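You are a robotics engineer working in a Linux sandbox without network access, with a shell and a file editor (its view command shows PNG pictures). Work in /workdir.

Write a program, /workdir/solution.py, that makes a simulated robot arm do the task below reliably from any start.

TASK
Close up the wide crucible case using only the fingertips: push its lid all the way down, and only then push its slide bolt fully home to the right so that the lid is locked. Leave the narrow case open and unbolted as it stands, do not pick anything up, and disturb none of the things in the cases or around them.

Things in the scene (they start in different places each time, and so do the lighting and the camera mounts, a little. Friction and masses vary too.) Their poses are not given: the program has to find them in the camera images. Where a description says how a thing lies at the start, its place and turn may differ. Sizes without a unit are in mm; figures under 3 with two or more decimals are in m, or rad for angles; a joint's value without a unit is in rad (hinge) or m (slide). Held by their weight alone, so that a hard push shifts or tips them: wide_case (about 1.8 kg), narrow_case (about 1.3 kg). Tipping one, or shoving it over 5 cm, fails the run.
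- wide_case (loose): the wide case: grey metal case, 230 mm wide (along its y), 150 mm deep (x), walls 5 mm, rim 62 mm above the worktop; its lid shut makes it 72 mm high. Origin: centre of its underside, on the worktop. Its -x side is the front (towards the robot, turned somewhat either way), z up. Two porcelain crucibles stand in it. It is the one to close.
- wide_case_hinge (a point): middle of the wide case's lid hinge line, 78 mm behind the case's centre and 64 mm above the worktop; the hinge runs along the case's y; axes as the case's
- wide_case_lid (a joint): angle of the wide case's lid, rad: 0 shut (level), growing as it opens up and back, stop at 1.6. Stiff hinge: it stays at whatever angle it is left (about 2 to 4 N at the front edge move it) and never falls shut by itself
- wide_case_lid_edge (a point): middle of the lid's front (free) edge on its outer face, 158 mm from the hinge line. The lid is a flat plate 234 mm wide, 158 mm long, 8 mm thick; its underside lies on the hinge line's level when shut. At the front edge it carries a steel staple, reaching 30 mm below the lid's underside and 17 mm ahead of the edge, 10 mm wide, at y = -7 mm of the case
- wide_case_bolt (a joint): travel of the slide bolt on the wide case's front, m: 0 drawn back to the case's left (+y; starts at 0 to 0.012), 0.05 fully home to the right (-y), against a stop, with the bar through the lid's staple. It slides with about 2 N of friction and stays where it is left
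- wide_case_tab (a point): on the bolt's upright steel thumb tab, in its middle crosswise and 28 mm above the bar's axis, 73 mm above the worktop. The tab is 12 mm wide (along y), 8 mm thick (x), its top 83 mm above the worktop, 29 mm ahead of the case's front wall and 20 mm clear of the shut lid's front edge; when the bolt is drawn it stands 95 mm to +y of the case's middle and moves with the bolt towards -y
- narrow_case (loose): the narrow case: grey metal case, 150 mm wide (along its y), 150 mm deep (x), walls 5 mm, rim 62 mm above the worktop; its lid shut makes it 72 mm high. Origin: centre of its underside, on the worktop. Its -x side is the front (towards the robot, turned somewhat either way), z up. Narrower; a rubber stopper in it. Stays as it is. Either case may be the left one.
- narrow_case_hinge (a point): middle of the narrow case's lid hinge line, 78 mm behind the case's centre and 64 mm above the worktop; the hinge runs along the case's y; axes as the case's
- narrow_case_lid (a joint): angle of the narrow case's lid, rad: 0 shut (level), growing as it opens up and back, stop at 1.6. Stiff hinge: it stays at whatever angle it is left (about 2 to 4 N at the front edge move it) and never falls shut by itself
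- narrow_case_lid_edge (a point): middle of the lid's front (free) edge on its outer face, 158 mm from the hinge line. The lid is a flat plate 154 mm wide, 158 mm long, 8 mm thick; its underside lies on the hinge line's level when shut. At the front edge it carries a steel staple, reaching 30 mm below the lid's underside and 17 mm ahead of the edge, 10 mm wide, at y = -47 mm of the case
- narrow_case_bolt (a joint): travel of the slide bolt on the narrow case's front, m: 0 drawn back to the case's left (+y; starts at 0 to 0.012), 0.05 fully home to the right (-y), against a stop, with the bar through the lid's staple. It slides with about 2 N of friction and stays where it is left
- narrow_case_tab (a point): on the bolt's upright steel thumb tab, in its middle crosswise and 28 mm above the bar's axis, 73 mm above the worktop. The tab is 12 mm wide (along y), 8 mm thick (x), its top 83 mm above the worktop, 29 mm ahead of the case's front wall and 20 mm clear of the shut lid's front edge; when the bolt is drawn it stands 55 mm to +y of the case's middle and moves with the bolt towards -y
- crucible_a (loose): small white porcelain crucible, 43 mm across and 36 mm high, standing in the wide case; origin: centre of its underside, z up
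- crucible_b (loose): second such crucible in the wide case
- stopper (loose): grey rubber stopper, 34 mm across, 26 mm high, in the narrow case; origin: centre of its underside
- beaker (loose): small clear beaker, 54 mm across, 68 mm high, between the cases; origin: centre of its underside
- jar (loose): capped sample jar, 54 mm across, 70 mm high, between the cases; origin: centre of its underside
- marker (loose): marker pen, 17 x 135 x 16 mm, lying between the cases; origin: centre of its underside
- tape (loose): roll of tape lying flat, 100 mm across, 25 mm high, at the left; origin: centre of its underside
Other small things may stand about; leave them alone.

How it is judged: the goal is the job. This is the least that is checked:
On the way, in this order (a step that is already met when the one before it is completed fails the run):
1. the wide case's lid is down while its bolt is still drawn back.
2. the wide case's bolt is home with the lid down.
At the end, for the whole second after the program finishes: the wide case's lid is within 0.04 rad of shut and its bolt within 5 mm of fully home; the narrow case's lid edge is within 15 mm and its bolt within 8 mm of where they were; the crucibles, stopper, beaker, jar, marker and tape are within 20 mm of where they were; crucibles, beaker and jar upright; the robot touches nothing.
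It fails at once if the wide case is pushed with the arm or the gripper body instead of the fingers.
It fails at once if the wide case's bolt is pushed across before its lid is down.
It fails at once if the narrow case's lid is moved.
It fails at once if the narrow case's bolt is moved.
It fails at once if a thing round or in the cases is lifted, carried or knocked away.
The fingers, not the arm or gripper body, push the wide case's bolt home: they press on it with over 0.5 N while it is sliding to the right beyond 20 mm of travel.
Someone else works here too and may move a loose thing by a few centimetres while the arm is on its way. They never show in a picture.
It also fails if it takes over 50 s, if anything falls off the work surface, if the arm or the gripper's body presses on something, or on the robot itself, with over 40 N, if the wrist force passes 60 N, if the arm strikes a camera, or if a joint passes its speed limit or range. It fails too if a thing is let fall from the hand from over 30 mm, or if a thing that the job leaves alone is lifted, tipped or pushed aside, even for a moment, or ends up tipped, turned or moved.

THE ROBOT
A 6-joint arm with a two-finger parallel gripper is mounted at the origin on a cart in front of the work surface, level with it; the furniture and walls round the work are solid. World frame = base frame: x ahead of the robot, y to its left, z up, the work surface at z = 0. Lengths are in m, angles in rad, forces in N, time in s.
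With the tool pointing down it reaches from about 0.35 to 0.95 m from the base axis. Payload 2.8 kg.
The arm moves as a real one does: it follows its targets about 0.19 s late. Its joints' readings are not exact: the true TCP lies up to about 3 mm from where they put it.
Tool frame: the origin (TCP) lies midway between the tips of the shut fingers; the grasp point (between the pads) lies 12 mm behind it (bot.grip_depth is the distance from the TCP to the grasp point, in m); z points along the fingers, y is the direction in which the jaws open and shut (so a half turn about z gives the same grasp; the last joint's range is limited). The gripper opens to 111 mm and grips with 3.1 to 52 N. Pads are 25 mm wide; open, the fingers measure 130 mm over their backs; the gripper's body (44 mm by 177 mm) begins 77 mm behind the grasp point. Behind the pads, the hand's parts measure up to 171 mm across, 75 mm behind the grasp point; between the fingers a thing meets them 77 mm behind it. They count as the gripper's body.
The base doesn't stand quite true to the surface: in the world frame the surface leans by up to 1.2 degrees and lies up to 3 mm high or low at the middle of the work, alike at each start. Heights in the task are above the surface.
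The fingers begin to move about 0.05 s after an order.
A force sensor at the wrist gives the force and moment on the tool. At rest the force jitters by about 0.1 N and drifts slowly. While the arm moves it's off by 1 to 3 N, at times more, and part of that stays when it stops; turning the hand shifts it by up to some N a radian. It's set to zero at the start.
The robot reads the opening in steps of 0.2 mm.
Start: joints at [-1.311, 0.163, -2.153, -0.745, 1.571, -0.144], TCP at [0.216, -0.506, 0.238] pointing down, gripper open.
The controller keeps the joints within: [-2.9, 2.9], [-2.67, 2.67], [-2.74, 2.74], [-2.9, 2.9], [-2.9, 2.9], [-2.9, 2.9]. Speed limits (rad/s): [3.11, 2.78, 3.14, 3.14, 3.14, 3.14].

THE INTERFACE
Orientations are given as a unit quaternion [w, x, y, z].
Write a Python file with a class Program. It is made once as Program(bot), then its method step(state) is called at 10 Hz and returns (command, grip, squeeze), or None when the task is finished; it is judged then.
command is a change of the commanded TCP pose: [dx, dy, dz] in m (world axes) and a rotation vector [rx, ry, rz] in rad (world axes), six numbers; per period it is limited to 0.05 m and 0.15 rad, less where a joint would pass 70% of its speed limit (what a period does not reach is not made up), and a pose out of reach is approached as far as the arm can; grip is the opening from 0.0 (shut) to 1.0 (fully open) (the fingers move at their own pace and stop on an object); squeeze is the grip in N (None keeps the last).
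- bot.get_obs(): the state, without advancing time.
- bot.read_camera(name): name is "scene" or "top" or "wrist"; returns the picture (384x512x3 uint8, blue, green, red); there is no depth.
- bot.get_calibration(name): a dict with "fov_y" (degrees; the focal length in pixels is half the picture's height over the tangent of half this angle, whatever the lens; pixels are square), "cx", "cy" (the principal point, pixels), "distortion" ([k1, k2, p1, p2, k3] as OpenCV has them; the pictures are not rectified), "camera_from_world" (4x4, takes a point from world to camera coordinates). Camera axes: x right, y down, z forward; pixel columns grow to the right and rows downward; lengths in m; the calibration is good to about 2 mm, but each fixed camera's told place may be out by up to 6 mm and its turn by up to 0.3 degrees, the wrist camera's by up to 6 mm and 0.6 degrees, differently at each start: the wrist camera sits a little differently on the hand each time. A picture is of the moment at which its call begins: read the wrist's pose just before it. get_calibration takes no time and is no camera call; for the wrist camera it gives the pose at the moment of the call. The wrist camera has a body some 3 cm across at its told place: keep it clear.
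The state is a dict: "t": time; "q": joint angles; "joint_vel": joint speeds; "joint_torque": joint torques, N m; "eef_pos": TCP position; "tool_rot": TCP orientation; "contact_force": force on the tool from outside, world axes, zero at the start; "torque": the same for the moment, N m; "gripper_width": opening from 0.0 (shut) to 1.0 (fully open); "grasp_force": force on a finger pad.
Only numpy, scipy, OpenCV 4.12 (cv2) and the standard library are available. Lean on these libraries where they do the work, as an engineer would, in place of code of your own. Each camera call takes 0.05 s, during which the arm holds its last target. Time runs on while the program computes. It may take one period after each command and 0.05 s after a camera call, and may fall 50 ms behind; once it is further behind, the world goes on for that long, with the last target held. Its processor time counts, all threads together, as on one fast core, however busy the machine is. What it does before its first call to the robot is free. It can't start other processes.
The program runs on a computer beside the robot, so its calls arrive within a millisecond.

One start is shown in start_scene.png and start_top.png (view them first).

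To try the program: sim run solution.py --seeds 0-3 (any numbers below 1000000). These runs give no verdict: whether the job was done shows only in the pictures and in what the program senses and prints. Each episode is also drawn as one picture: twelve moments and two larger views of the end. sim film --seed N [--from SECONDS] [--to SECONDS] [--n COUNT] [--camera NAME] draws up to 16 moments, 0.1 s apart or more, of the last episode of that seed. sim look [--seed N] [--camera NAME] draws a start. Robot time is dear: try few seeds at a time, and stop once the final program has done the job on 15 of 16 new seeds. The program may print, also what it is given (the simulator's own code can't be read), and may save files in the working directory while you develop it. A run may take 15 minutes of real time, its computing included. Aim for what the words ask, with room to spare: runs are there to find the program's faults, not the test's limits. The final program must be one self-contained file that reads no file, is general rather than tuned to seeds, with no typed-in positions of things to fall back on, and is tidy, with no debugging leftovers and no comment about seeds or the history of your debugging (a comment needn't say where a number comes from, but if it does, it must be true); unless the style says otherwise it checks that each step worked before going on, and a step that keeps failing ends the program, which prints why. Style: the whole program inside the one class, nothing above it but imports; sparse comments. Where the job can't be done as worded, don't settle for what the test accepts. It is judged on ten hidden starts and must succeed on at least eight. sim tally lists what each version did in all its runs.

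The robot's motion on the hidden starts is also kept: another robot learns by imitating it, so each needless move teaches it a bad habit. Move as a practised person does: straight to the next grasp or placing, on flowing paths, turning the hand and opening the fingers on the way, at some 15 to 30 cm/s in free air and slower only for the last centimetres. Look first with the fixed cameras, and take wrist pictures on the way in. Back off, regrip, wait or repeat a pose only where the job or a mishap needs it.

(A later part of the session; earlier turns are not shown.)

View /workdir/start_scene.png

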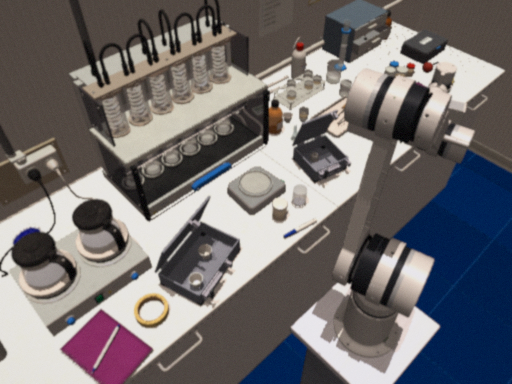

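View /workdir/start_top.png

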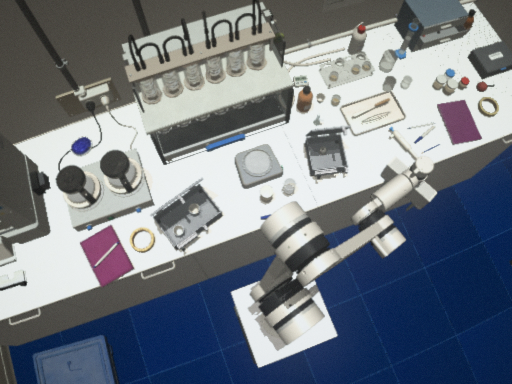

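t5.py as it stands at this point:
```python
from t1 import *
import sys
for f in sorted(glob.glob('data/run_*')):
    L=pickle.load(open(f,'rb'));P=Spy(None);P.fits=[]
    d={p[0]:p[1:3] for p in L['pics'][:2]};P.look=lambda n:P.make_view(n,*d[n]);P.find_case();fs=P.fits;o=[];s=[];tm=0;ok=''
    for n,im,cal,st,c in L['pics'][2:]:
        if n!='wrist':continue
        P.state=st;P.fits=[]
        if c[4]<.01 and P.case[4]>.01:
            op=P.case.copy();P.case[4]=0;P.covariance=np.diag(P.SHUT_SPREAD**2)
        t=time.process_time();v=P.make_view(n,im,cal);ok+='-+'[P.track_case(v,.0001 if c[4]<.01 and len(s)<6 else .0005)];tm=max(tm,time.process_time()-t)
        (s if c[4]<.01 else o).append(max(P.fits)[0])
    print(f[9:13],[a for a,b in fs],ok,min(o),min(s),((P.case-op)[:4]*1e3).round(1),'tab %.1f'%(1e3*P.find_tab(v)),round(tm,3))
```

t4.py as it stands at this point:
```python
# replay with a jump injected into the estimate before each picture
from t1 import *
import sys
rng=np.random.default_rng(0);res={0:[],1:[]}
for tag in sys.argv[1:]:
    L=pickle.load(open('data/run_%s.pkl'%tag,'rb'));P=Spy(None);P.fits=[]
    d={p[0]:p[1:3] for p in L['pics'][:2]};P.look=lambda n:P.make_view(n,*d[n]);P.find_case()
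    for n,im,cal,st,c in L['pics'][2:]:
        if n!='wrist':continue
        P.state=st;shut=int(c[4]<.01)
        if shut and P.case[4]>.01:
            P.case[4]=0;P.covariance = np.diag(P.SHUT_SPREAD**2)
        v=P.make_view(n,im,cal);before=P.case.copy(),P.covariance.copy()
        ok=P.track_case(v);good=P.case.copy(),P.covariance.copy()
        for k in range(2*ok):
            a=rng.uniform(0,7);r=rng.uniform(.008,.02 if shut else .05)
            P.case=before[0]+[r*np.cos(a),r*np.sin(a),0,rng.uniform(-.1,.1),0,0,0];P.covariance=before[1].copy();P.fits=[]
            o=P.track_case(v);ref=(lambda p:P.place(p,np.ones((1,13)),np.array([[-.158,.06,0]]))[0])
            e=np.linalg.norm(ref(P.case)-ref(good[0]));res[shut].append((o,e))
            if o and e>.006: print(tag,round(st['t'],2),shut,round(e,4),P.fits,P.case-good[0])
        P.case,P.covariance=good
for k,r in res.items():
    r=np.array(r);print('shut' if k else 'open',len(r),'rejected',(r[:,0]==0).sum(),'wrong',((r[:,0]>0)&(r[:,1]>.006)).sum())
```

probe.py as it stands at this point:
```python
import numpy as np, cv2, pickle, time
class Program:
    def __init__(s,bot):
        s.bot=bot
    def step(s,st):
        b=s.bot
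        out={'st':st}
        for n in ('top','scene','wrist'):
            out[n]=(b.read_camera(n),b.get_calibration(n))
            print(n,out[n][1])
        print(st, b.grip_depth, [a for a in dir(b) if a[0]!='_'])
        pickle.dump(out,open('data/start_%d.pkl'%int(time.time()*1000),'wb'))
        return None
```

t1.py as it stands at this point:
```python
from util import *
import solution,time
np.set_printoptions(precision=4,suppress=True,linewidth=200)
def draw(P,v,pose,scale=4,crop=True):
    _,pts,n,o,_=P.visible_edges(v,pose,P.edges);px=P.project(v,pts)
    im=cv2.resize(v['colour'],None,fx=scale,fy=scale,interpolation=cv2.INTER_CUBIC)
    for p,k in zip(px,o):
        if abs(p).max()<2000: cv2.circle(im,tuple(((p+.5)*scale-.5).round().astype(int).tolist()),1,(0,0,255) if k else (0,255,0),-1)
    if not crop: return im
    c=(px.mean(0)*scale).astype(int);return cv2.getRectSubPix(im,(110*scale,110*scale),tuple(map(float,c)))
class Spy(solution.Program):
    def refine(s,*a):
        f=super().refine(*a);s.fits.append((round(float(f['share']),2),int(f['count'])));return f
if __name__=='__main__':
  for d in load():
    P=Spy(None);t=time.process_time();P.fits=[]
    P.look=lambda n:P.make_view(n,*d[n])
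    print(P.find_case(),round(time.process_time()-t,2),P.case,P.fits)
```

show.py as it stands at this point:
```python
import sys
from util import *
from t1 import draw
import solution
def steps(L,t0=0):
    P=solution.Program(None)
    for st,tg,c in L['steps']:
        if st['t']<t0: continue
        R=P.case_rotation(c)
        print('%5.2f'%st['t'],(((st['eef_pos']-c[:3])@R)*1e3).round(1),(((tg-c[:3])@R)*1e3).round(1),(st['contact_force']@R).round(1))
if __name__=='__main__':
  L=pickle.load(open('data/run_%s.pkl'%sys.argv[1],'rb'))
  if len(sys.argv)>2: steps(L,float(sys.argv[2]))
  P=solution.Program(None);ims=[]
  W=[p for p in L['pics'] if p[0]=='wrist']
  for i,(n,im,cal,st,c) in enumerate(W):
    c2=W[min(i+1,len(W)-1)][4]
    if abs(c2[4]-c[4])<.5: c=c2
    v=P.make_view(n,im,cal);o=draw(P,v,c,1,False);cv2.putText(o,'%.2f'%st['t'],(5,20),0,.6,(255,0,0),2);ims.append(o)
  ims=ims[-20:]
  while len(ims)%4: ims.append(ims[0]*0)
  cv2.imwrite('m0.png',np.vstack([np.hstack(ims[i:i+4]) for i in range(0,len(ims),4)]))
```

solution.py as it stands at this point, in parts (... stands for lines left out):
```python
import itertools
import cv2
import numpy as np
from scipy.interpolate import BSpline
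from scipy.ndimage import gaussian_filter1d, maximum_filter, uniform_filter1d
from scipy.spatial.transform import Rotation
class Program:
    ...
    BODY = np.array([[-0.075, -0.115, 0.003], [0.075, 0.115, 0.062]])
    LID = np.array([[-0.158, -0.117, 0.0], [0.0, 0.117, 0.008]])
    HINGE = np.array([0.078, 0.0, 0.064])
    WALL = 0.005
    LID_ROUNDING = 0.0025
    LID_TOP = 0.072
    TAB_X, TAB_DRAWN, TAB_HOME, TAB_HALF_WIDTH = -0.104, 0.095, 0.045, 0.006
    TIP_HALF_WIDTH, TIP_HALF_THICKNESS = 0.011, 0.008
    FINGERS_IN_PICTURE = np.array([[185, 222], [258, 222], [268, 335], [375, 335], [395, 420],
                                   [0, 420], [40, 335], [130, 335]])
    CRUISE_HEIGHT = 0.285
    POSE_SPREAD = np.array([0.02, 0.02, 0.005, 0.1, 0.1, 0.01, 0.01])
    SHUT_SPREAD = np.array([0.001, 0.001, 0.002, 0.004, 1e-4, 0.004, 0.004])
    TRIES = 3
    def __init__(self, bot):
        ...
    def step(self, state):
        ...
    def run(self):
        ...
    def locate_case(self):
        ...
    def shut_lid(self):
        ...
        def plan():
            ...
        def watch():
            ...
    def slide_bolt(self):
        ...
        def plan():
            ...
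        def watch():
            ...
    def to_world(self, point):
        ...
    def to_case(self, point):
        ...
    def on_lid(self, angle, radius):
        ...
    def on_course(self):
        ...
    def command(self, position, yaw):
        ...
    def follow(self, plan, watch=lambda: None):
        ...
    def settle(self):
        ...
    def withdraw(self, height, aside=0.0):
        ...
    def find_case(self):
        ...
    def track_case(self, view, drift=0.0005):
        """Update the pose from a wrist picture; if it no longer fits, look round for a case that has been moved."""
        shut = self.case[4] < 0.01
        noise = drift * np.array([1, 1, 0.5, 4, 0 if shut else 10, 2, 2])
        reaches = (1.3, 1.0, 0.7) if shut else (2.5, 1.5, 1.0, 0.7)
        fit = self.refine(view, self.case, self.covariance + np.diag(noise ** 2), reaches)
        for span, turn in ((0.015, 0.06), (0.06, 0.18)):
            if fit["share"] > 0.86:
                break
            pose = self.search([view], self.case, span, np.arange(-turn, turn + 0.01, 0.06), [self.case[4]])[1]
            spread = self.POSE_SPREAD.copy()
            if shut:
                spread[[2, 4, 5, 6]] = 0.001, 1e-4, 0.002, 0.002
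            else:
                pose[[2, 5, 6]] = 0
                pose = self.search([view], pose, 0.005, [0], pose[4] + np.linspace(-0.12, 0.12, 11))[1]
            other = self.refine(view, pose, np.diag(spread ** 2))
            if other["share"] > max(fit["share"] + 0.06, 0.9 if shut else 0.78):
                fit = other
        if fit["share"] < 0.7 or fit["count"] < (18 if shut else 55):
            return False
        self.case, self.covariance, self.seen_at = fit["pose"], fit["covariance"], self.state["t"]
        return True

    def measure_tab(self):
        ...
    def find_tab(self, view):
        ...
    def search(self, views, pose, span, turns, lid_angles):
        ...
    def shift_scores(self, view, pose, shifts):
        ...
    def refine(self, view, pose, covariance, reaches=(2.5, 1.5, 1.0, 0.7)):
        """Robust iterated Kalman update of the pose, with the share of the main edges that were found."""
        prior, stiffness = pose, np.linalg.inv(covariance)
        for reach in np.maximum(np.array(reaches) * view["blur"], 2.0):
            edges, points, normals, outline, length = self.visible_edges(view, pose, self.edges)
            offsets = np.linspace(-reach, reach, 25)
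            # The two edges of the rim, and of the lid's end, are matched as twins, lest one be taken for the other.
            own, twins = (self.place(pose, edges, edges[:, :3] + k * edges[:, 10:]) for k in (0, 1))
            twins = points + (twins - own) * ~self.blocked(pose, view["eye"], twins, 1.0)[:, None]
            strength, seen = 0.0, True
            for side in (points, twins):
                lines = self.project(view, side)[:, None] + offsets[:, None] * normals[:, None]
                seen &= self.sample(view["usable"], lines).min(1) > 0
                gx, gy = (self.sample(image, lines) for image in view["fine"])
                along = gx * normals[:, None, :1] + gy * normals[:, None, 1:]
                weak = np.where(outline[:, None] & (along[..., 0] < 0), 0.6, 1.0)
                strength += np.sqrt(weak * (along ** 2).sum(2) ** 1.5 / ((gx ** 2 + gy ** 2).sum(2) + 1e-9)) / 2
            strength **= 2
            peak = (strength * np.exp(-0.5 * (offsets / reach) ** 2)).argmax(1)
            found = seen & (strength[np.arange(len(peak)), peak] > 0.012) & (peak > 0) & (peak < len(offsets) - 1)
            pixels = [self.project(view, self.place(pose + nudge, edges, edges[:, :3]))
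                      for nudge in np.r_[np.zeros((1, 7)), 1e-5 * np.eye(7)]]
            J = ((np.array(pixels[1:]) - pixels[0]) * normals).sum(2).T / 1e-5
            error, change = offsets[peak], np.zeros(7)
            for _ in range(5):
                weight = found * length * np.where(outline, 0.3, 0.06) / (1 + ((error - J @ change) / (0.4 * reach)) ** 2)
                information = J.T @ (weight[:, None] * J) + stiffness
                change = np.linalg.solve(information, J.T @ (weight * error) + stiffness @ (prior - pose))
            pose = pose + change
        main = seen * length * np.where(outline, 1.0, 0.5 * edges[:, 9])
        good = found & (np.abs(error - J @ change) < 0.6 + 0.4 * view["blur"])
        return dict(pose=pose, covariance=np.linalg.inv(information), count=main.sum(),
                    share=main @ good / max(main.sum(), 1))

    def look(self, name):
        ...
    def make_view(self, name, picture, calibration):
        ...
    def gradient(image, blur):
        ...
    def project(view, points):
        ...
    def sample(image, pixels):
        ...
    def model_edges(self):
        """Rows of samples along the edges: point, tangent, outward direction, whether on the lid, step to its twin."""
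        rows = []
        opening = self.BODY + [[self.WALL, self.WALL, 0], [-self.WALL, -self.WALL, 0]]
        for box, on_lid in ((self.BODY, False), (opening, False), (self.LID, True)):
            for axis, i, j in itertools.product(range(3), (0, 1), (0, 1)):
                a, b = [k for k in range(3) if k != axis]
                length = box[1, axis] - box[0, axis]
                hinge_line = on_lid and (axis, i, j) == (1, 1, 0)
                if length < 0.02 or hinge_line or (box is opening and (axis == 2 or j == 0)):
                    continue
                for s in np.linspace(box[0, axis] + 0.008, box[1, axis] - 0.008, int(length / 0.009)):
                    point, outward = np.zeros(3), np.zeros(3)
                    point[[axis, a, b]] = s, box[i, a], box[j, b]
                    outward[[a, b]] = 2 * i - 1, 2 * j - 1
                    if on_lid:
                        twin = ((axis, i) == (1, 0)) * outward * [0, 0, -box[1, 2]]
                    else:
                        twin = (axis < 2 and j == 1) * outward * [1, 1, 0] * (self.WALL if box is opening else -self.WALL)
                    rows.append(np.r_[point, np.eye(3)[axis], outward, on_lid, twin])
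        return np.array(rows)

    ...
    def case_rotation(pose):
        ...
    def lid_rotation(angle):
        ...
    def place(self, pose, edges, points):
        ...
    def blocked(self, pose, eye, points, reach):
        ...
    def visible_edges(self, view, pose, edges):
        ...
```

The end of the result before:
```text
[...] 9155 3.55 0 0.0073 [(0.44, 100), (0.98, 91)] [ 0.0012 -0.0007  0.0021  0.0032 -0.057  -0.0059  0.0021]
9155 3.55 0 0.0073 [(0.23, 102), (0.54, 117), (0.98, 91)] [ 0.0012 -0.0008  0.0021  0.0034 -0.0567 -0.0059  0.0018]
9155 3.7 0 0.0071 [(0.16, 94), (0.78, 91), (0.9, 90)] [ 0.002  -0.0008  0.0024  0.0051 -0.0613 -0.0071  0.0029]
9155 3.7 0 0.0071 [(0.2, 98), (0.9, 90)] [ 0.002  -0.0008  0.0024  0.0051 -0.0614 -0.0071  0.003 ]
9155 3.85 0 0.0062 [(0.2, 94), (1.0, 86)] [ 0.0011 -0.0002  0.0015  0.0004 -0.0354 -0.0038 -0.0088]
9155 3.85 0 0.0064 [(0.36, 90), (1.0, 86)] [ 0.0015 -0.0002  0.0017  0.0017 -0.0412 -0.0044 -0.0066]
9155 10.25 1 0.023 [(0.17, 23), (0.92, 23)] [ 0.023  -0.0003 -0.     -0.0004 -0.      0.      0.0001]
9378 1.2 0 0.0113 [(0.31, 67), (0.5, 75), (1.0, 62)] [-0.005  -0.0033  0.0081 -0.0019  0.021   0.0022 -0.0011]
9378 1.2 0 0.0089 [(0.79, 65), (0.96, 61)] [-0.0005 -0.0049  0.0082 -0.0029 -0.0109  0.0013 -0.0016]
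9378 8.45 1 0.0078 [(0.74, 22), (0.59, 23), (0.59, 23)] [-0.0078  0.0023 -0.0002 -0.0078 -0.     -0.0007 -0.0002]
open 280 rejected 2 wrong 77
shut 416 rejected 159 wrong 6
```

```bash
cd /workdir; python3 - <<'E'
s=open('solution.py').read()
def rep(a,b):
    global s
    assert a in s,a
    s=s.replace(a,b)
rep('''                    if on_lid:
                        twin = ((axis, i) == (1, 0)) * outward * [0, 0, -box[1, 2]]
                    else:
                        twin = (axis < 2 and j == 1) * outward * [1, 1, 0] * (self.WALL if box is opening else -self.WALL)
''','''                    on_rim = not on_lid and axis < 2 and j == 1
                    twin = on_rim * outward * [1, 1, 0] * (self.WALL if box is opening else -self.WALL)
''')
rep("step to its twin.","step across the rim.")
a=s.index("            # The two edges of the rim, and");b=s.index("                lines = self.project(view, side)")
s=s[:a]+'''            # The rim's two edges are matched as a pair, or one would be taken for the other.
            strength, seen = 0.0, True
            for side in (points, points + edges[:, 10:] @ self.case_rotation(pose).T):
'''+s[b:]
a=s.index("        for span, turn in ((0.015");b=s.index('            other = self.refine(')
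s=s[:a]+'''        for span, turn, swing in ((0.015, 0.06, 0.12), (0.06, 0.18, 0.0)):
            if fit["share"] > 0.9:
                break
            pose = self.search([view], self.case, span, np.arange(-turn, turn + 0.01, 0.06), [self.case[4]])[1]
            spread = self.POSE_SPREAD.copy()
            if shut:
                spread[[2, 4, 5, 6]] = 0.001, 1e-4, 0.002, 0.002
            else:
                pose = self.search([view], pose, 0.005, [0], pose[4] + np.arange(-swing, swing + 0.01, 0.02))[1]
'''+s[b:]
open('solution.py','w').write(s)
E
export OMP_NUM_THREADS=1; python3 t5.py; python3 t4.py $(ls data | grep run_ | cut -c5-8) | tail -45
```

```text
1124 [0.81, 0.86] ++++++++++++++++++++++++ 0.92 0.96 [-0.6 -1.3  1.1  3.3] tab 44.3 0.07
2340 [0.91, 0.84] -+++++++++++++++++++++++ 0.9 0.94 [-1.  -0.1  1.8  5.7] tab 44.0 0.11
2808 [0.92, 0.89] ++++++++++++++++++++ 0.94 0.96 [ 3.  -3.5  0.2 56.8] tab 44.8 0.031
3576 [0.83, 0.9] +++++++++++++++++++++++ 0.91 0.97 [-0.4  1.6  2.1  0.4] tab 44.3 0.05
3814 [0.83, 0.72] -++++++++++++++++++++++ 0.94 0.92 [-0.2 -1.5 -1.1  6.5] tab 44.5 0.049
4007 [0.7, 0.89] +++++++++++++++++++++++ 0.91 0.96 [-0.2 -1.3 -0.1  1.7] tab 44.3 0.05
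4725 [0.85, 0.87] +++++++++++++++++++++++ 0.96 0.97 [ 0.2  0.7  2.9 -0.1] tab 44.0 0.033
5028 [0.87, 0.88] ++++++++++++++++++++++++ 0.96 0.96 [-1.1 -2.   0.2  0.1] tab 44.8 0.053
5091 [0.88, 0.9] ++++++++++++++++++++++++ 0.91 0.96 [ 0.3 -0.9  1.2 -0.4] tab 43.8 0.066
6231 [0.82, 0.87] ++++++++++++++++++++++++ 0.96 0.96 [ 0.3 -1.1  0.2  3. ] tab 44.0 0.067
6349 [0.88, 0.87] +++++++++++++++++++++++ 0.9 0.96 [-0.9  0.1 -0.4  1.2] tab 44.5 0.102
7199 [0.82, 0.71] ++++++++++++++++++++++++ 0.95 0.96 [-0.2 -0.2  1.   1.2] tab 44.3 0.061
7617 [0.85, 0.85] +++++++++++++++++++++++++ 0.93 0.96 [ 1.6 -1.2  1.9 -1.4] tab 44.3 0.036
9155 [0.81, 0.81] +++++++++++++++++++++++ 0.97 0.96 [-1.6 -1.   1.4  2.7] tab 44.8 0.062
9378 [0.89, 0.69] -+++++++++++++++++++++++ 0.92 0.89 [2.  0.6 0.7 1.1] tab 44.5 0.066
1124 2.87 0 0.0081 [(0.34, 102), (0.9, 99), (0.95, 100)] [ 0.0036 -0.0009  0.0087  0.0016 -0.0131  0.001   0.0024]
1124 3.02 0 0.009 [(0.13, 108), (0.47, 79), (0.89, 74)] [ 0.0051 -0.0001  0.0101  0.006  -0.0179 -0.0095  0.003 ]
2808 1.14 0 0.0078 [(0.98, 65)] [ 0.0005 -0.0034  0.0068  0.0032  0.      0.0015  0.0028]
2808 1.29 0 0.0081 [(0.67, 63), (0.95, 60)] [ 0.0001 -0.0001  0.0003  0.003  -0.0502  0.0002 -0.0011]
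2808 1.29 0 0.0081 [(0.09, 42), (0.95, 60)] [ 0.0002 -0.0001  0.0003  0.0027 -0.0508  0.0002 -0.0009]
3576 1.17 0 0.0061 [(0.85, 74), (0.96, 77)] [-0.0028 -0.0048  0.0002 -0.0009 -0.0008  0.0024 -0.0004]
3576 1.17 0 0.0061 [(0.39, 66), (0.84, 82), (0.96, 77)] [-0.0029 -0.0048  0.0002 -0.001  -0.0011  0.0026 -0.0001]
3814 6.76 1 0.0178 [(0.85, 31), (0.87, 29), (0.32, 29)] [-0.0182 -0.0019  0.0008 -0.008  -0.     -0.0006 -0.0001]
4007 1.37 0 0.008 [(1.0, 63)] [-0.     -0.      0.     -0.0008  0.0502  0.0002  0.0004]
4007 1.37 0 0.0101 [(0.6, 47), (0.65, 60), (0.87, 66)] [-0.001  -0.0048  0.0084  0.0176 -0.0184  0.0036  0.003 ]
4007 1.67 0 0.0068 [(0.05, 61), (0.57, 88), (0.91, 107)] [ 0.0001 -0.0001  0.0002  0.0001 -0.0437 -0.0002  0.    ]
4007 7.17 1 0.0106 [(0.25, 29), (0.93, 28)] [-0.01    0.0004 -0.      0.0102  0.      0.0001  0.0004]
4725 2.91 0 0.007 [(0.31, 73), (0.55, 79), (0.9, 103)] [-0.0001 -0.0021  0.001  -0.0077 -0.0017  0.0218 -0.0013]
4725 7.81 1 0.0117 [(0.03, 28), (0.9, 27)] [-0.0109  0.0015  0.0001  0.0119  0.      0.      0.0001]
5028 2.86 0 0.0071 [(0.52, 35), (0.54, 44), (0.91, 63)] [ 0.      0.      0.0001  0.0002 -0.0443 -0.0002 -0.0006]
5028 3.01 0 0.0073 [(0.51, 38), (0.47, 63), (0.93, 83)] [-0.     -0.0002 -0.0001  0.0006  0.0458  0.0032  0.0018]
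5028 3.16 0 0.0073 [(0.47, 98), (0.95, 106)] [ 0.0001 -0.0003  0.0005  0.001   0.0458 -0.0024 -0.001 ]
5091 2.72 0 0.0065 [(0.48, 66), (0.61, 67), (0.99, 71)] [ 0.0001 -0.      0.0004 -0.001  -0.0434  0.0026  0.0003]
5091 2.72 0 0.0128 [(0.61, 67), (0.95, 72)] [ 0.0003 -0.0002  0.0008  0.0011 -0.0829 -0.004  -0.0009]
5091 2.87 0 0.0187 [(0.37, 70), (0.86, 80), (0.9, 77)] [ 0.0005 -0.0001  0.0013  0.0004 -0.1247 -0.0012  0.0001]
5091 2.87 0 0.0068 [(0.24, 79), (0.97, 78)] [ 0.0002 -0.0001  0.0005 -0.0001 -0.046   0.0019  0.0001]
6231 1.05 0 0.0147 [(0.21, 35), (0.58, 39), (0.97, 72)] [-0.      0.0001 -0.0001  0.0003  0.0935  0.0003  0.0004]
6231 1.2 0 0.0214 [(0.26, 74), (0.82, 66), (0.85, 65)] [ 0.0039 -0.0209  0.0015 -0.0005 -0.0035  0.0001  0.0016]
6349 2.84 0 0.0079 [(0.33, 61), (0.55, 59), (0.95, 63)] [-0.0003  0.0002 -0.0008  0.0004  0.0525  0.0019 -0.0002]
6349 3.14 0 0.0069 [(0.22, 76), (0.97, 67)] [-0.0001 -0.0003  0.      0.003   0.0437  0.0001  0.0007]
6349 3.14 0 0.007 [(0.52, 72), (0.86, 69), (0.97, 68)] [-0.0001 -0.0003  0.0002  0.0032  0.0444 -0.0003  0.0007]
6349 3.29 0 0.0061 [(0.19, 87), (0.28, 91), (0.97, 72)] [-0.0001  0.0001 -0.0002  0.0032  0.0383 -0.0002  0.0022]
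6349 3.29 0 0.0062 [(0.2, 76), (0.74, 71), (0.97, 72)] [-0.      0.0001 -0.0001  0.0035  0.0393 -0.0007  0.0019]
7199 0.97 0 0.0071 [(0.57, 72), (0.77, 52), (0.99, 70)] [-0.0004 -0.0034  0.0063 -0.0004 -0.0122  0.0023 -0.0002]
7199 0.97 0 0.0126 [(0.59, 70), (0.98, 73)] [-0.0004 -0.0034  0.0064 -0.0004 -0.0839  0.0022 -0.    ]
7199 1.12 0 0.0073 [(0.19, 40), (0.39, 61), (0.99, 62)] [ 0.0004 -0.0035  0.0072  0.0043 -0.0135 -0.0007 -0.0005]
7199 1.12 0 0.0075 [(0.02, 44), (0.89, 62), (0.94, 63)] [ 0.0028 -0.0004 -0.001  -0.0206  0.0255 -0.0039 -0.0008]
7617 8.53 1 0.0068 [(0.19, 25), (0.93, 26)] [ 0.0003  0.0068 -0.0001  0.0007 -0.     -0.0001 -0.0002]
7617 8.53 1 0.0067 [(0.16, 24), (0.93, 26)] [ 0.0003  0.0068 -0.0001  0.0011 -0.     -0.0001 -0.0002]
9155 2.95 0 0.0071 [(0.55, 77), (0.85, 88), (0.93, 84)] [ 0.0001 -0.0001  0.0002  0.0001 -0.0456  0.0007 -0.0003]
9378 1.2 0 0.0089 [(0.29, 67), (0.57, 77), (0.95, 62)] [-0.0005 -0.0048  0.0081 -0.0031 -0.0108  0.0016 -0.0017]
9378 1.2 0 0.0113 [(0.77, 66), (0.99, 63)] [-0.005  -0.0033  0.008  -0.0022  0.0209  0.0024 -0.0016]
9378 8.45 1 0.0077 [(0.74, 22), (0.46, 23), (0.46, 23)] [-0.0078  0.0023 -0.0001 -0.008  -0.     -0.0004 -0.0001]
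open 280 rejected 8 wrong 32
shut 416 rejected 165 wrong 6
```

```bash
cd /workdir; mk(){ cat solution.py wrap.txt > $1; cat >> $1; }
mk fa.py <<'E'
B2 = Program
class Program(B2):
    def find_case(self):
        ok = super().find_case(); self.case += [-0.035, 0.03, 0, 0.12, 0, 0, 0]; return ok
E
mk fb.py <<'E'
B2 = Program
class Program(B2):
    # the estimate stays wrong until the hand is about to descend
    def find_case(self):
        ok = super().find_case(); self.case += [-0.04, -0.02, 0, -0.1, 0, 0, 0]; return ok
    def track_case(self, *a, **k):
        if self.case[4] > .01 and self.stage < 2.4:
            self.seen_at = self.state['t']; return True
        return super().track_case(*a, **k)
E
mk fc.py <<'E'
B2 = Program
class Program(B2):
    n = 0; m = 0
    def step(self, state):
        if self.n == 0 and self.case is not None and self.stage > 8:
            self.n = 1; state = dict(state, contact_force=np.array([20., 0, 0]))
        if self.m == 0 and self.case is not None and self.case[4] < .01 and self.stage > 6:
            self.m = 1; state = dict(state, contact_force=np.array([20., 0, 0]))
        return super().step(state)
E
sim run fa.py --seeds 16-17 | grep -v drawn; sim run fb.py --seeds 18-19| grep -v drawn; sim run fc.py --seeds 20
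```

```text
seed 16: ran (12.42 s, 0.17 s of it while the program computed)
  peaks (forces smoothed over 0.04 s; joint_speed as a share of its limit): {'wrist_N': 17.37, 'joint_speed': 0.18}
  printed:
    jump 1.57 [ 0.0227 -0.0351  0.0009 -0.1303  0.0149  0.      0.0013]
    The lid is shut and the bolt is home.
    log 5554 --++++++++++++++++++++++ open [ 0.4996 -0.3621  0.0032 -0.1627  1.3935  0.0059  0.0114]
    lid slip mm [ 0.4066  0.2876 -0.2532  1.2139] bolt slip [-0.0867 -0.4802  2.4968] touch -3.8
    tabs [(74.8, 88.4), (69.0, 82.7), (63.5, 77.3), (58.3, 72.0), (53.8, 67.5), (50.0, 64.0), (47.5, 61.3), (44.3, 68.0)]
seed 17: ran (13.33 s, 0.13 s of it while the program computed)
  peaks (forces smoothed over 0.04 s; joint_speed as a share of its limit): {'wrist_N': 22.2, 'joint_speed': 0.21}
  printed:
    jump 2.73 [ 0.0403 -0.0386  0.0044 -0.1319  0.0068  0.0157  0.0017]
    The lid is shut and the bolt is home.
    log 8753 +++++++++++++++++++++++ open [ 0.4847  0.1356  0.0065  0.0365  1.1268 -0.0011 -0.0076]
    lid slip mm [-0.7185  0.4919  2.0108 -0.8778] bolt slip [ 0.0882 -0.7246  1.1855] touch -1.8
    tabs [(75.0, 88.7), (69.0, 82.9), (63.5, 77.4), (58.3, 72.0), (53.5, 67.5), (50.0, 64.0), (47.3, 61.3), (44.3, 66.3)]
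2 run
seed 18: ran (11.78 s, 0.13 s of it while the program computed)
  peaks (forces smoothed over 0.04 s; joint_speed as a share of its limit): {'wrist_N': 18.07, 'joint_speed': 0.24}
  printed:
    jump 1.78 [ 0.0372  0.0078  0.0012  0.0777  0.0007  0.0029 -0.0009]
    The lid is shut and the bolt is home.
    log 8299 -+++++++++++++++++++ open [ 0.4541 -0.4527  0.0017 -0.1148  1.0574  0.0026 -0.0037]
    lid slip mm [-0.3625  0.1234  1.1214  0.3125] bolt slip [ 0.4347 -1.0188  3.3504] touch -2.8
    tabs [(73.5, 89.1), (67.8, 83.4), (62.5, 78.1), (57.3, 72.9), (52.8, 68.5), (49.5, 65.2), (46.8, 62.6), (44.0, 71.3)]
seed 19: stopped at 0.10 s: the program stopped with an error, or used up its computing time (0.1 s)
  peaks (forces smoothed over 0.04 s; joint_speed as a share of its limit): {'wrist_N': 0.03, 'joint_speed': 0.0}
  printed:
    Traceback (most recent call last):
      File "/workdir/fb.py", line 470, in step
        out = super().step(state)
      File "/workdir/fb.py", line 42, in step
        return next(self.job, None)
      File "/workdir/fb.py", line 52, in run
        fault = yield from action()
                ^^^^^^^^^^^^^^^^^^^
      File "/workdir/fb.py", line 62, in locate_case
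        if not self.find_case():
               ~~~~~~~~~~~~~~^^
      File "/workdir/fb.py", line 487, in find_case
        ok = super().find_case(); self.case += [-0.04, -0.02, 0, -0.1, 0, 0, 0]; return ok
                                  ^^^^^^^^^^^^^^^^^^^^^^^^^^^^^^^^^^^^^^^^^^^^^
    TypeError: unsupported operand type(s) for +=: 'NoneType' and 'list'
2 run
seed 20: ran (17.73 s, 0.18 s of it while the program computed)
  peaks (forces smoothed over 0.04 s; joint_speed as a share of its limit): {'wrist_N': 15.86, 'joint_speed': 0.3}
  printed:
    jump 1.23 [-0.0053  0.0047 -0.0001  0.0076  0.024   0.0008 -0.    ]
    shut_lid: the fingers were stopped before the lid was down
    slide_bolt: the bolt is 19 mm short of home
    The lid is shut and the bolt is home.
    log 9233 -++++++++++++++++++++++++++++++++++ open [ 0.4909 -0.4402  0.0013  0.3825  0.6832  0.0119  0.0062]
    lid slip mm [ 0.8847 -0.0573 -1.189   0.1326] bolt slip [ 0.6104 -0.5043  2.724 ] touch -2.8
    tabs [(73.5, 88.5), (64.0, 86.2), (63.8, 87.9), (64.0, 82.3), (62.3, 77.0), (58.3, 73.0), (54.3, 69.0), (50.0, 64.9), (47.0, 61.8), (44.3, 69.9)]
seed 20 drawn, picture: /workdir/pics/film_38_20.png
1 run
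```

```bash
cd /workdir; sim run probe.py --seeds 19 >/dev/null; sim run probe.py --seeds 21-50 > /dev/null; cat > t6.py <<'E'
from t1 import *
import sys
class S2(Spy):
    def refine(s,v,*a):
        f=super().refine(v,*a);s.ims.append(draw(s,v,f['pose'],3));return f
    def search(s,views,*a):
        r=super().search(views,*a)
        if len(views)==2:s.sc.append(round(r[0]))
        return r
o=[]
for i,d in enumerate(load()):
    P=S2(None);P.fits=[];P.ims=[];P.sc=[];t=time.process_time()
    P.look=lambda n:P.make_view(n,*d[n]);ok=P.find_case()
    print(i,ok,P.case if P.case is None else P.case[[0,1,3,4]],P.fits,P.sc,round(time.process_time()-t,2))
    o.append((np.mean([f[0] for f in P.fits[-2:]]),i,np.hstack(P.ims[-2:])))
o.sort(key=lambda a:a[0]);print([a[1] for a in o[:9]]);ims=[a[2] for a in o[:9]]
cv2.imwrite('m0.png',np.vstack([np.hstack(ims[i:i+3]) for i in range(0,9,3)]))
E
OMP_NUM_THREADS=1 python3 t6.py; python3 show.py 8299 1.3 | head -22; python3 t6.py >/dev/null
```

View /workdir/m0.png

```text
0 True [ 0.4904 -0.3846  0.1804  1.2325] [(0.92, 138), (0.89, 115)] [24, 50, -17, 0, 59, 25] 0.48
1 True [0.4937 0.1449 0.2152 1.3217] [(0.83, 119), (0.87, 114)] [4, 28, 1, -22, 37, 13] 0.45
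2 True [ 0.4636 -0.4802  0.1124  1.3116] [(0.83, 112), (0.72, 115)] [40, 11, -20, 1, 50, 15] 0.44
3 True [ 0.5934  0.1465 -0.0024  1.2331] [(0.81, 101), (0.81, 113)] [9, 49, -21, -4, 48, 20] 0.44
4 True [ 0.4541 -0.4613 -0.081   1.1542] [(0.82, 117), (0.71, 114)] [7, 49, -21, 2, 57, 17] 0.44
5 True [ 0.4933  0.1934 -0.4615  1.2815] [(0.88, 106), (0.87, 112)] [17, 42, -1, -2, 65, 16] 0.43
6 True [0.4391 0.1901 0.0685 1.1154] [(0.88, 113), (0.9, 110)] [7, 47, -2, -19, 53, 16] 0.43
7 True [ 0.4642 -0.4244 -0.2997  1.0033] [(0.89, 119), (0.69, 112)] [37, 5, -21, 2, 48, 11] 0.44
8 True [0.4901 0.183  0.3383 1.2917] [(0.87, 121), (0.88, 113)] [8, 47, -21, 0, 68, 18] 0.51
9 True [ 0.4658 -0.4337  0.0943  1.4071] [(0.91, 111), (0.84, 116)] [23, 35, 2, -22, 60, 25] 0.44
10 True [ 0.4898  0.123  -0.109   1.1023] [(0.81, 114), (0.86, 109)] [21, 41, -2, -20, 52, 18] 0.42
11 True [ 0.5197  0.1433 -0.1133  1.0869] [(0.85, 113), (0.87, 109)] [7, 46, -15, 1, 58, 21] 0.43
12 True [ 0.4765 -0.3594 -0.024   1.3534] [(0.7, 108), (0.89, 117)] [4, 28, -1, -20, 51, 15] 0.48
13 True [ 0.4819 -0.3768 -0.5254  1.1289] [(0.83, 119), (0.9, 112)] [2, 56, 1, -22, 60, 11] 0.47
14 True [ 0.4612 -0.3848  0.1948  1.1024] [(0.82, 122), (0.87, 128)] [7, -20, 45, -6, 57, 19] 0.46
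15 True [ 0.5215  0.1205 -0.0198  1.0814] [(0.85, 113), (0.85, 109)] [13, 49, 2, -3, 60, 20] 0.45
16 False None [(0.81, 110), (0.5, 117)] [5, 26, 0, 0, 47, 17] 0.45
17 True [ 0.612   0.1616 -0.085   1.1844] [(0.84, 118), (0.78, 112)] [16, 59, -13, -21, 59, 22] 0.4
18 True [0.527  0.1457 0.0499 1.2026] [(0.83, 101), (0.87, 112)] [14, 48, -15, 0, 56, 23] 0.42
19 True [ 0.48   -0.4232  0.1428  1.0813] [(0.89, 122), (0.73, 123)] [14, 37, 1, -23, 48, 14] 0.4
20 True [ 0.4334 -0.4358  0.0007  1.0819] [(0.85, 122), (0.68, 116)] [11, 48, 4, 3, 47, 19] 0.42
21 True [0.5414 0.1498 0.3379 1.2262] [(0.84, 106), (0.81, 113)] [8, 54, -14, -1, 54, 14] 0.39
22 True [ 0.554   0.1689 -0.0443  1.0779] [(0.81, 115), (0.87, 109)] [16, 51, 0, -21, 64, 19] 0.45
23 True [ 0.5289 -0.3512 -0.0433  1.1983] [(0.89, 108), (0.87, 114)] [16, 58, 0, -21, 64, 16] 0.43
24 True [ 0.5601  0.185  -0.3133  1.2172] [(0.88, 106), (0.86, 118)] [13, 60, 2, -21, 65, 15] 0.4
25 True [ 0.4839  0.19   -0.1672  1.1938] [(0.91, 147), (0.81, 110)] [13, 71, 1, -3, 75, 15] 0.4
26 True [0.4586 0.1414 0.0005 1.0877] [(0.72, 113), (0.78, 110)] [10, 17, 0, -20, 32, 22] 0.39
27 True [ 0.4988 -0.3838 -0.0361  1.2862] [(0.84, 109), (0.89, 116)] [12, 41, -2, -22, 62, 19] 0.39
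28 True [ 0.5032 -0.3823  0.1409  1.1867] [(0.83, 126), (0.88, 115)] [0, 1, 64, -21, 61, 11] 0.4
29 True [ 0.485  -0.3827  0.3028  1.355 ] [(0.82, 111), (0.84, 116)] [8, 41, 1, 9, 59, 15] 0.39
30 True [0.5614 0.1193 0.0707 1.0686] [(0.87, 113), (0.86, 110)] [17, 41, -22, -6, 56, 18] 0.44
31 True [ 0.46   -0.4773 -0.0116  1.1975] [(0.89, 140), (0.6, 114)] [12, 47, -6, 4, 46, 19] 0.52
32 True [0.5473 0.1509 0.1414 1.3896] [(0.84, 106), (0.85, 116)] [19, 42, -21, 1, 70, 21] 0.45
33 True [ 0.5155 -0.3932  0.1774  1.318 ] [(0.86, 111), (0.9, 115)] [35, 0, 16, -20, 57, 17] 0.45
34 True [ 0.4615  0.1336 -0.0439  1.3347] [(0.73, 103), (0.81, 114)] [22, 2, 28, -22, 49, 21] 0.45
35 True [ 0.5069 -0.4062 -0.2056  1.1925] [(0.86, 107), (0.9, 114)] [-1, 64, -20, -2, 65, 7] 0.45
36 True [ 0.511  -0.3831 -0.0448  1.1271] [(0.95, 125), (0.86, 114)] [54, 7, -24, -4, 57, 16] 0.45
37 True [ 0.463   0.1551 -0.0268  1.3012] [(0.87, 102), (0.87, 114)] [4, 40, -2, 2, 57, 13] 0.45
38 True [0.5299 0.1267 0.5187 1.2134] [(0.77, 133), (0.82, 117)] [20, 51, -20, 0, 49, 22] 0.45
39 True [ 0.4647  0.1674 -0.0722  1.2059] [(0.83, 118), (0.8, 111)] [17, 59, -22, 2, 69, 20] 0.46
40 True [0.5202 0.2045 0.5125 1.2623] [(0.88, 105), (0.85, 114)] [21, 51, -15, -19, 58, 21] 0.45
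41 True [0.4731 0.2139 0.2782 1.019 ] [(0.9, 112), (0.87, 125)] [26, 34, 2, -14, 48, 23] 0.44
42 True [0.4975 0.2142 0.4204 1.1177] [(0.83, 133), (0.87, 130)] [18, 47, -1, -22, 62, 22] 0.45
43 True [ 0.5343  0.1537 -0.1262  1.1834] [(0.89, 105), (0.87, 111)] [19, 70, -20, 0, 73, 22] 0.45
44 True [ 0.5709  0.169  -0.1563  1.1838] [(0.79, 119), (0.78, 112)] [17, 62, -21, 1, 68, 26] 0.46
45 True [0.5292 0.1244 0.0484 1.2281] [(0.8, 100), (0.86, 112)] [26, 53, -16, -1, 65, 34] 0.39
46 True [0.5416 0.1541 0.0295 1.249 ] [(0.76, 100), (0.85, 113)] [15, 40, -18, -3, 49, 16] 0.44
[16, 31, 26, 4, 20, 34, 2, 44, 7]
 1.33 [-29.8  -7.8 292. ] [ 21.6  18.4 283.9] [-0.2 -0.6  0.1]
 1.48 [ -6.2   3.5 292.2] [ 36.6  25.5 275.4] [ 0.2  1.1 -0.9]
 1.63 [ 14.5  13.6 289.5] [ 44.2  29.2 260.5] [-0.7  0.8  1.3]
 1.78 [ -4.9   9.9 276.8] [ 25.   20.8 243. ] [-0.6 -1.3  0.6]
 1.93 [  7.5  13.2 264.3] [ 37.9  26.4 240. ] [-0.   0.3 -0.2]
 2.08 [ 20.1  18.3 249. ] [ 42.9  28.6 240. ] [-1.8 -0.8 -0.2]
 2.23 [ 32.7  24.6 239.7] [ 44.6  29.5 226.3] [-0.5 -1.1  0.1]
 2.38 [ 41.1  27.6 239.6] [ 44.4  29.9 211.3] [ 1.1 -0.6  1. ]
 2.53 [ 46.4  26.9 235.2] [ 43.2  29.9 202.3] [-0.4  0.   0.6]
 2.63 [ 47.2  26.7 225.5] [ 40.  30. 195.] [0.4 0.5 0.3]
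 2.73 [ 45.2  28.4 211.8] [ 34.7  30.  189.3] [ 0.7 -0.1 -1.6]
 2.83 [ 43.   30.2 201.2] [ 28.2  30.  184.7] [ 0.5  0.2 -0.1]
 2.93 [ 40.4  32.4 194.1] [ 20.5  30.  179.6] [ 1.1 -0.2  0.9]
 3.03 [ 35.4  32.9 189.2] [ 11.2  30.  172.3] [ 0.5 -0.9 -0.1]
 3.13 [ 28.   31.7 183.9] [  0.4  30.  162. ] [1.9 0.6 2.4]
 3.23 [ 19.1  30.7 177.7] [ -9.7  30.  149.6] [1.2 1.  3.2]
 3.33 [  9.4  30.  170.8] [-18.3  30.  136.1] [-0.3  0.5  1.2]
 3.43 [ -0.4  29.4 161.4] [-25.   30.  121.7] [0.5 0.9 2.8]
 3.53 [ -9.8  29.1 149.2] [-29.1  30.  109.6] [-0.   0.1  3.2]
 3.63 [-17.9  29.1 135.6] [-31.8  30.  100.7] [-1.  -0.4  2.8]
 3.73 [-24.2  29.3 122. ] [-33.8  30.   94.3] [-0.6 -0.6  0.9]
 3.83 [-28.6  29.6 110.3] [-35.2  30.   89.7] [-1.2 -0.7  1.3]
```

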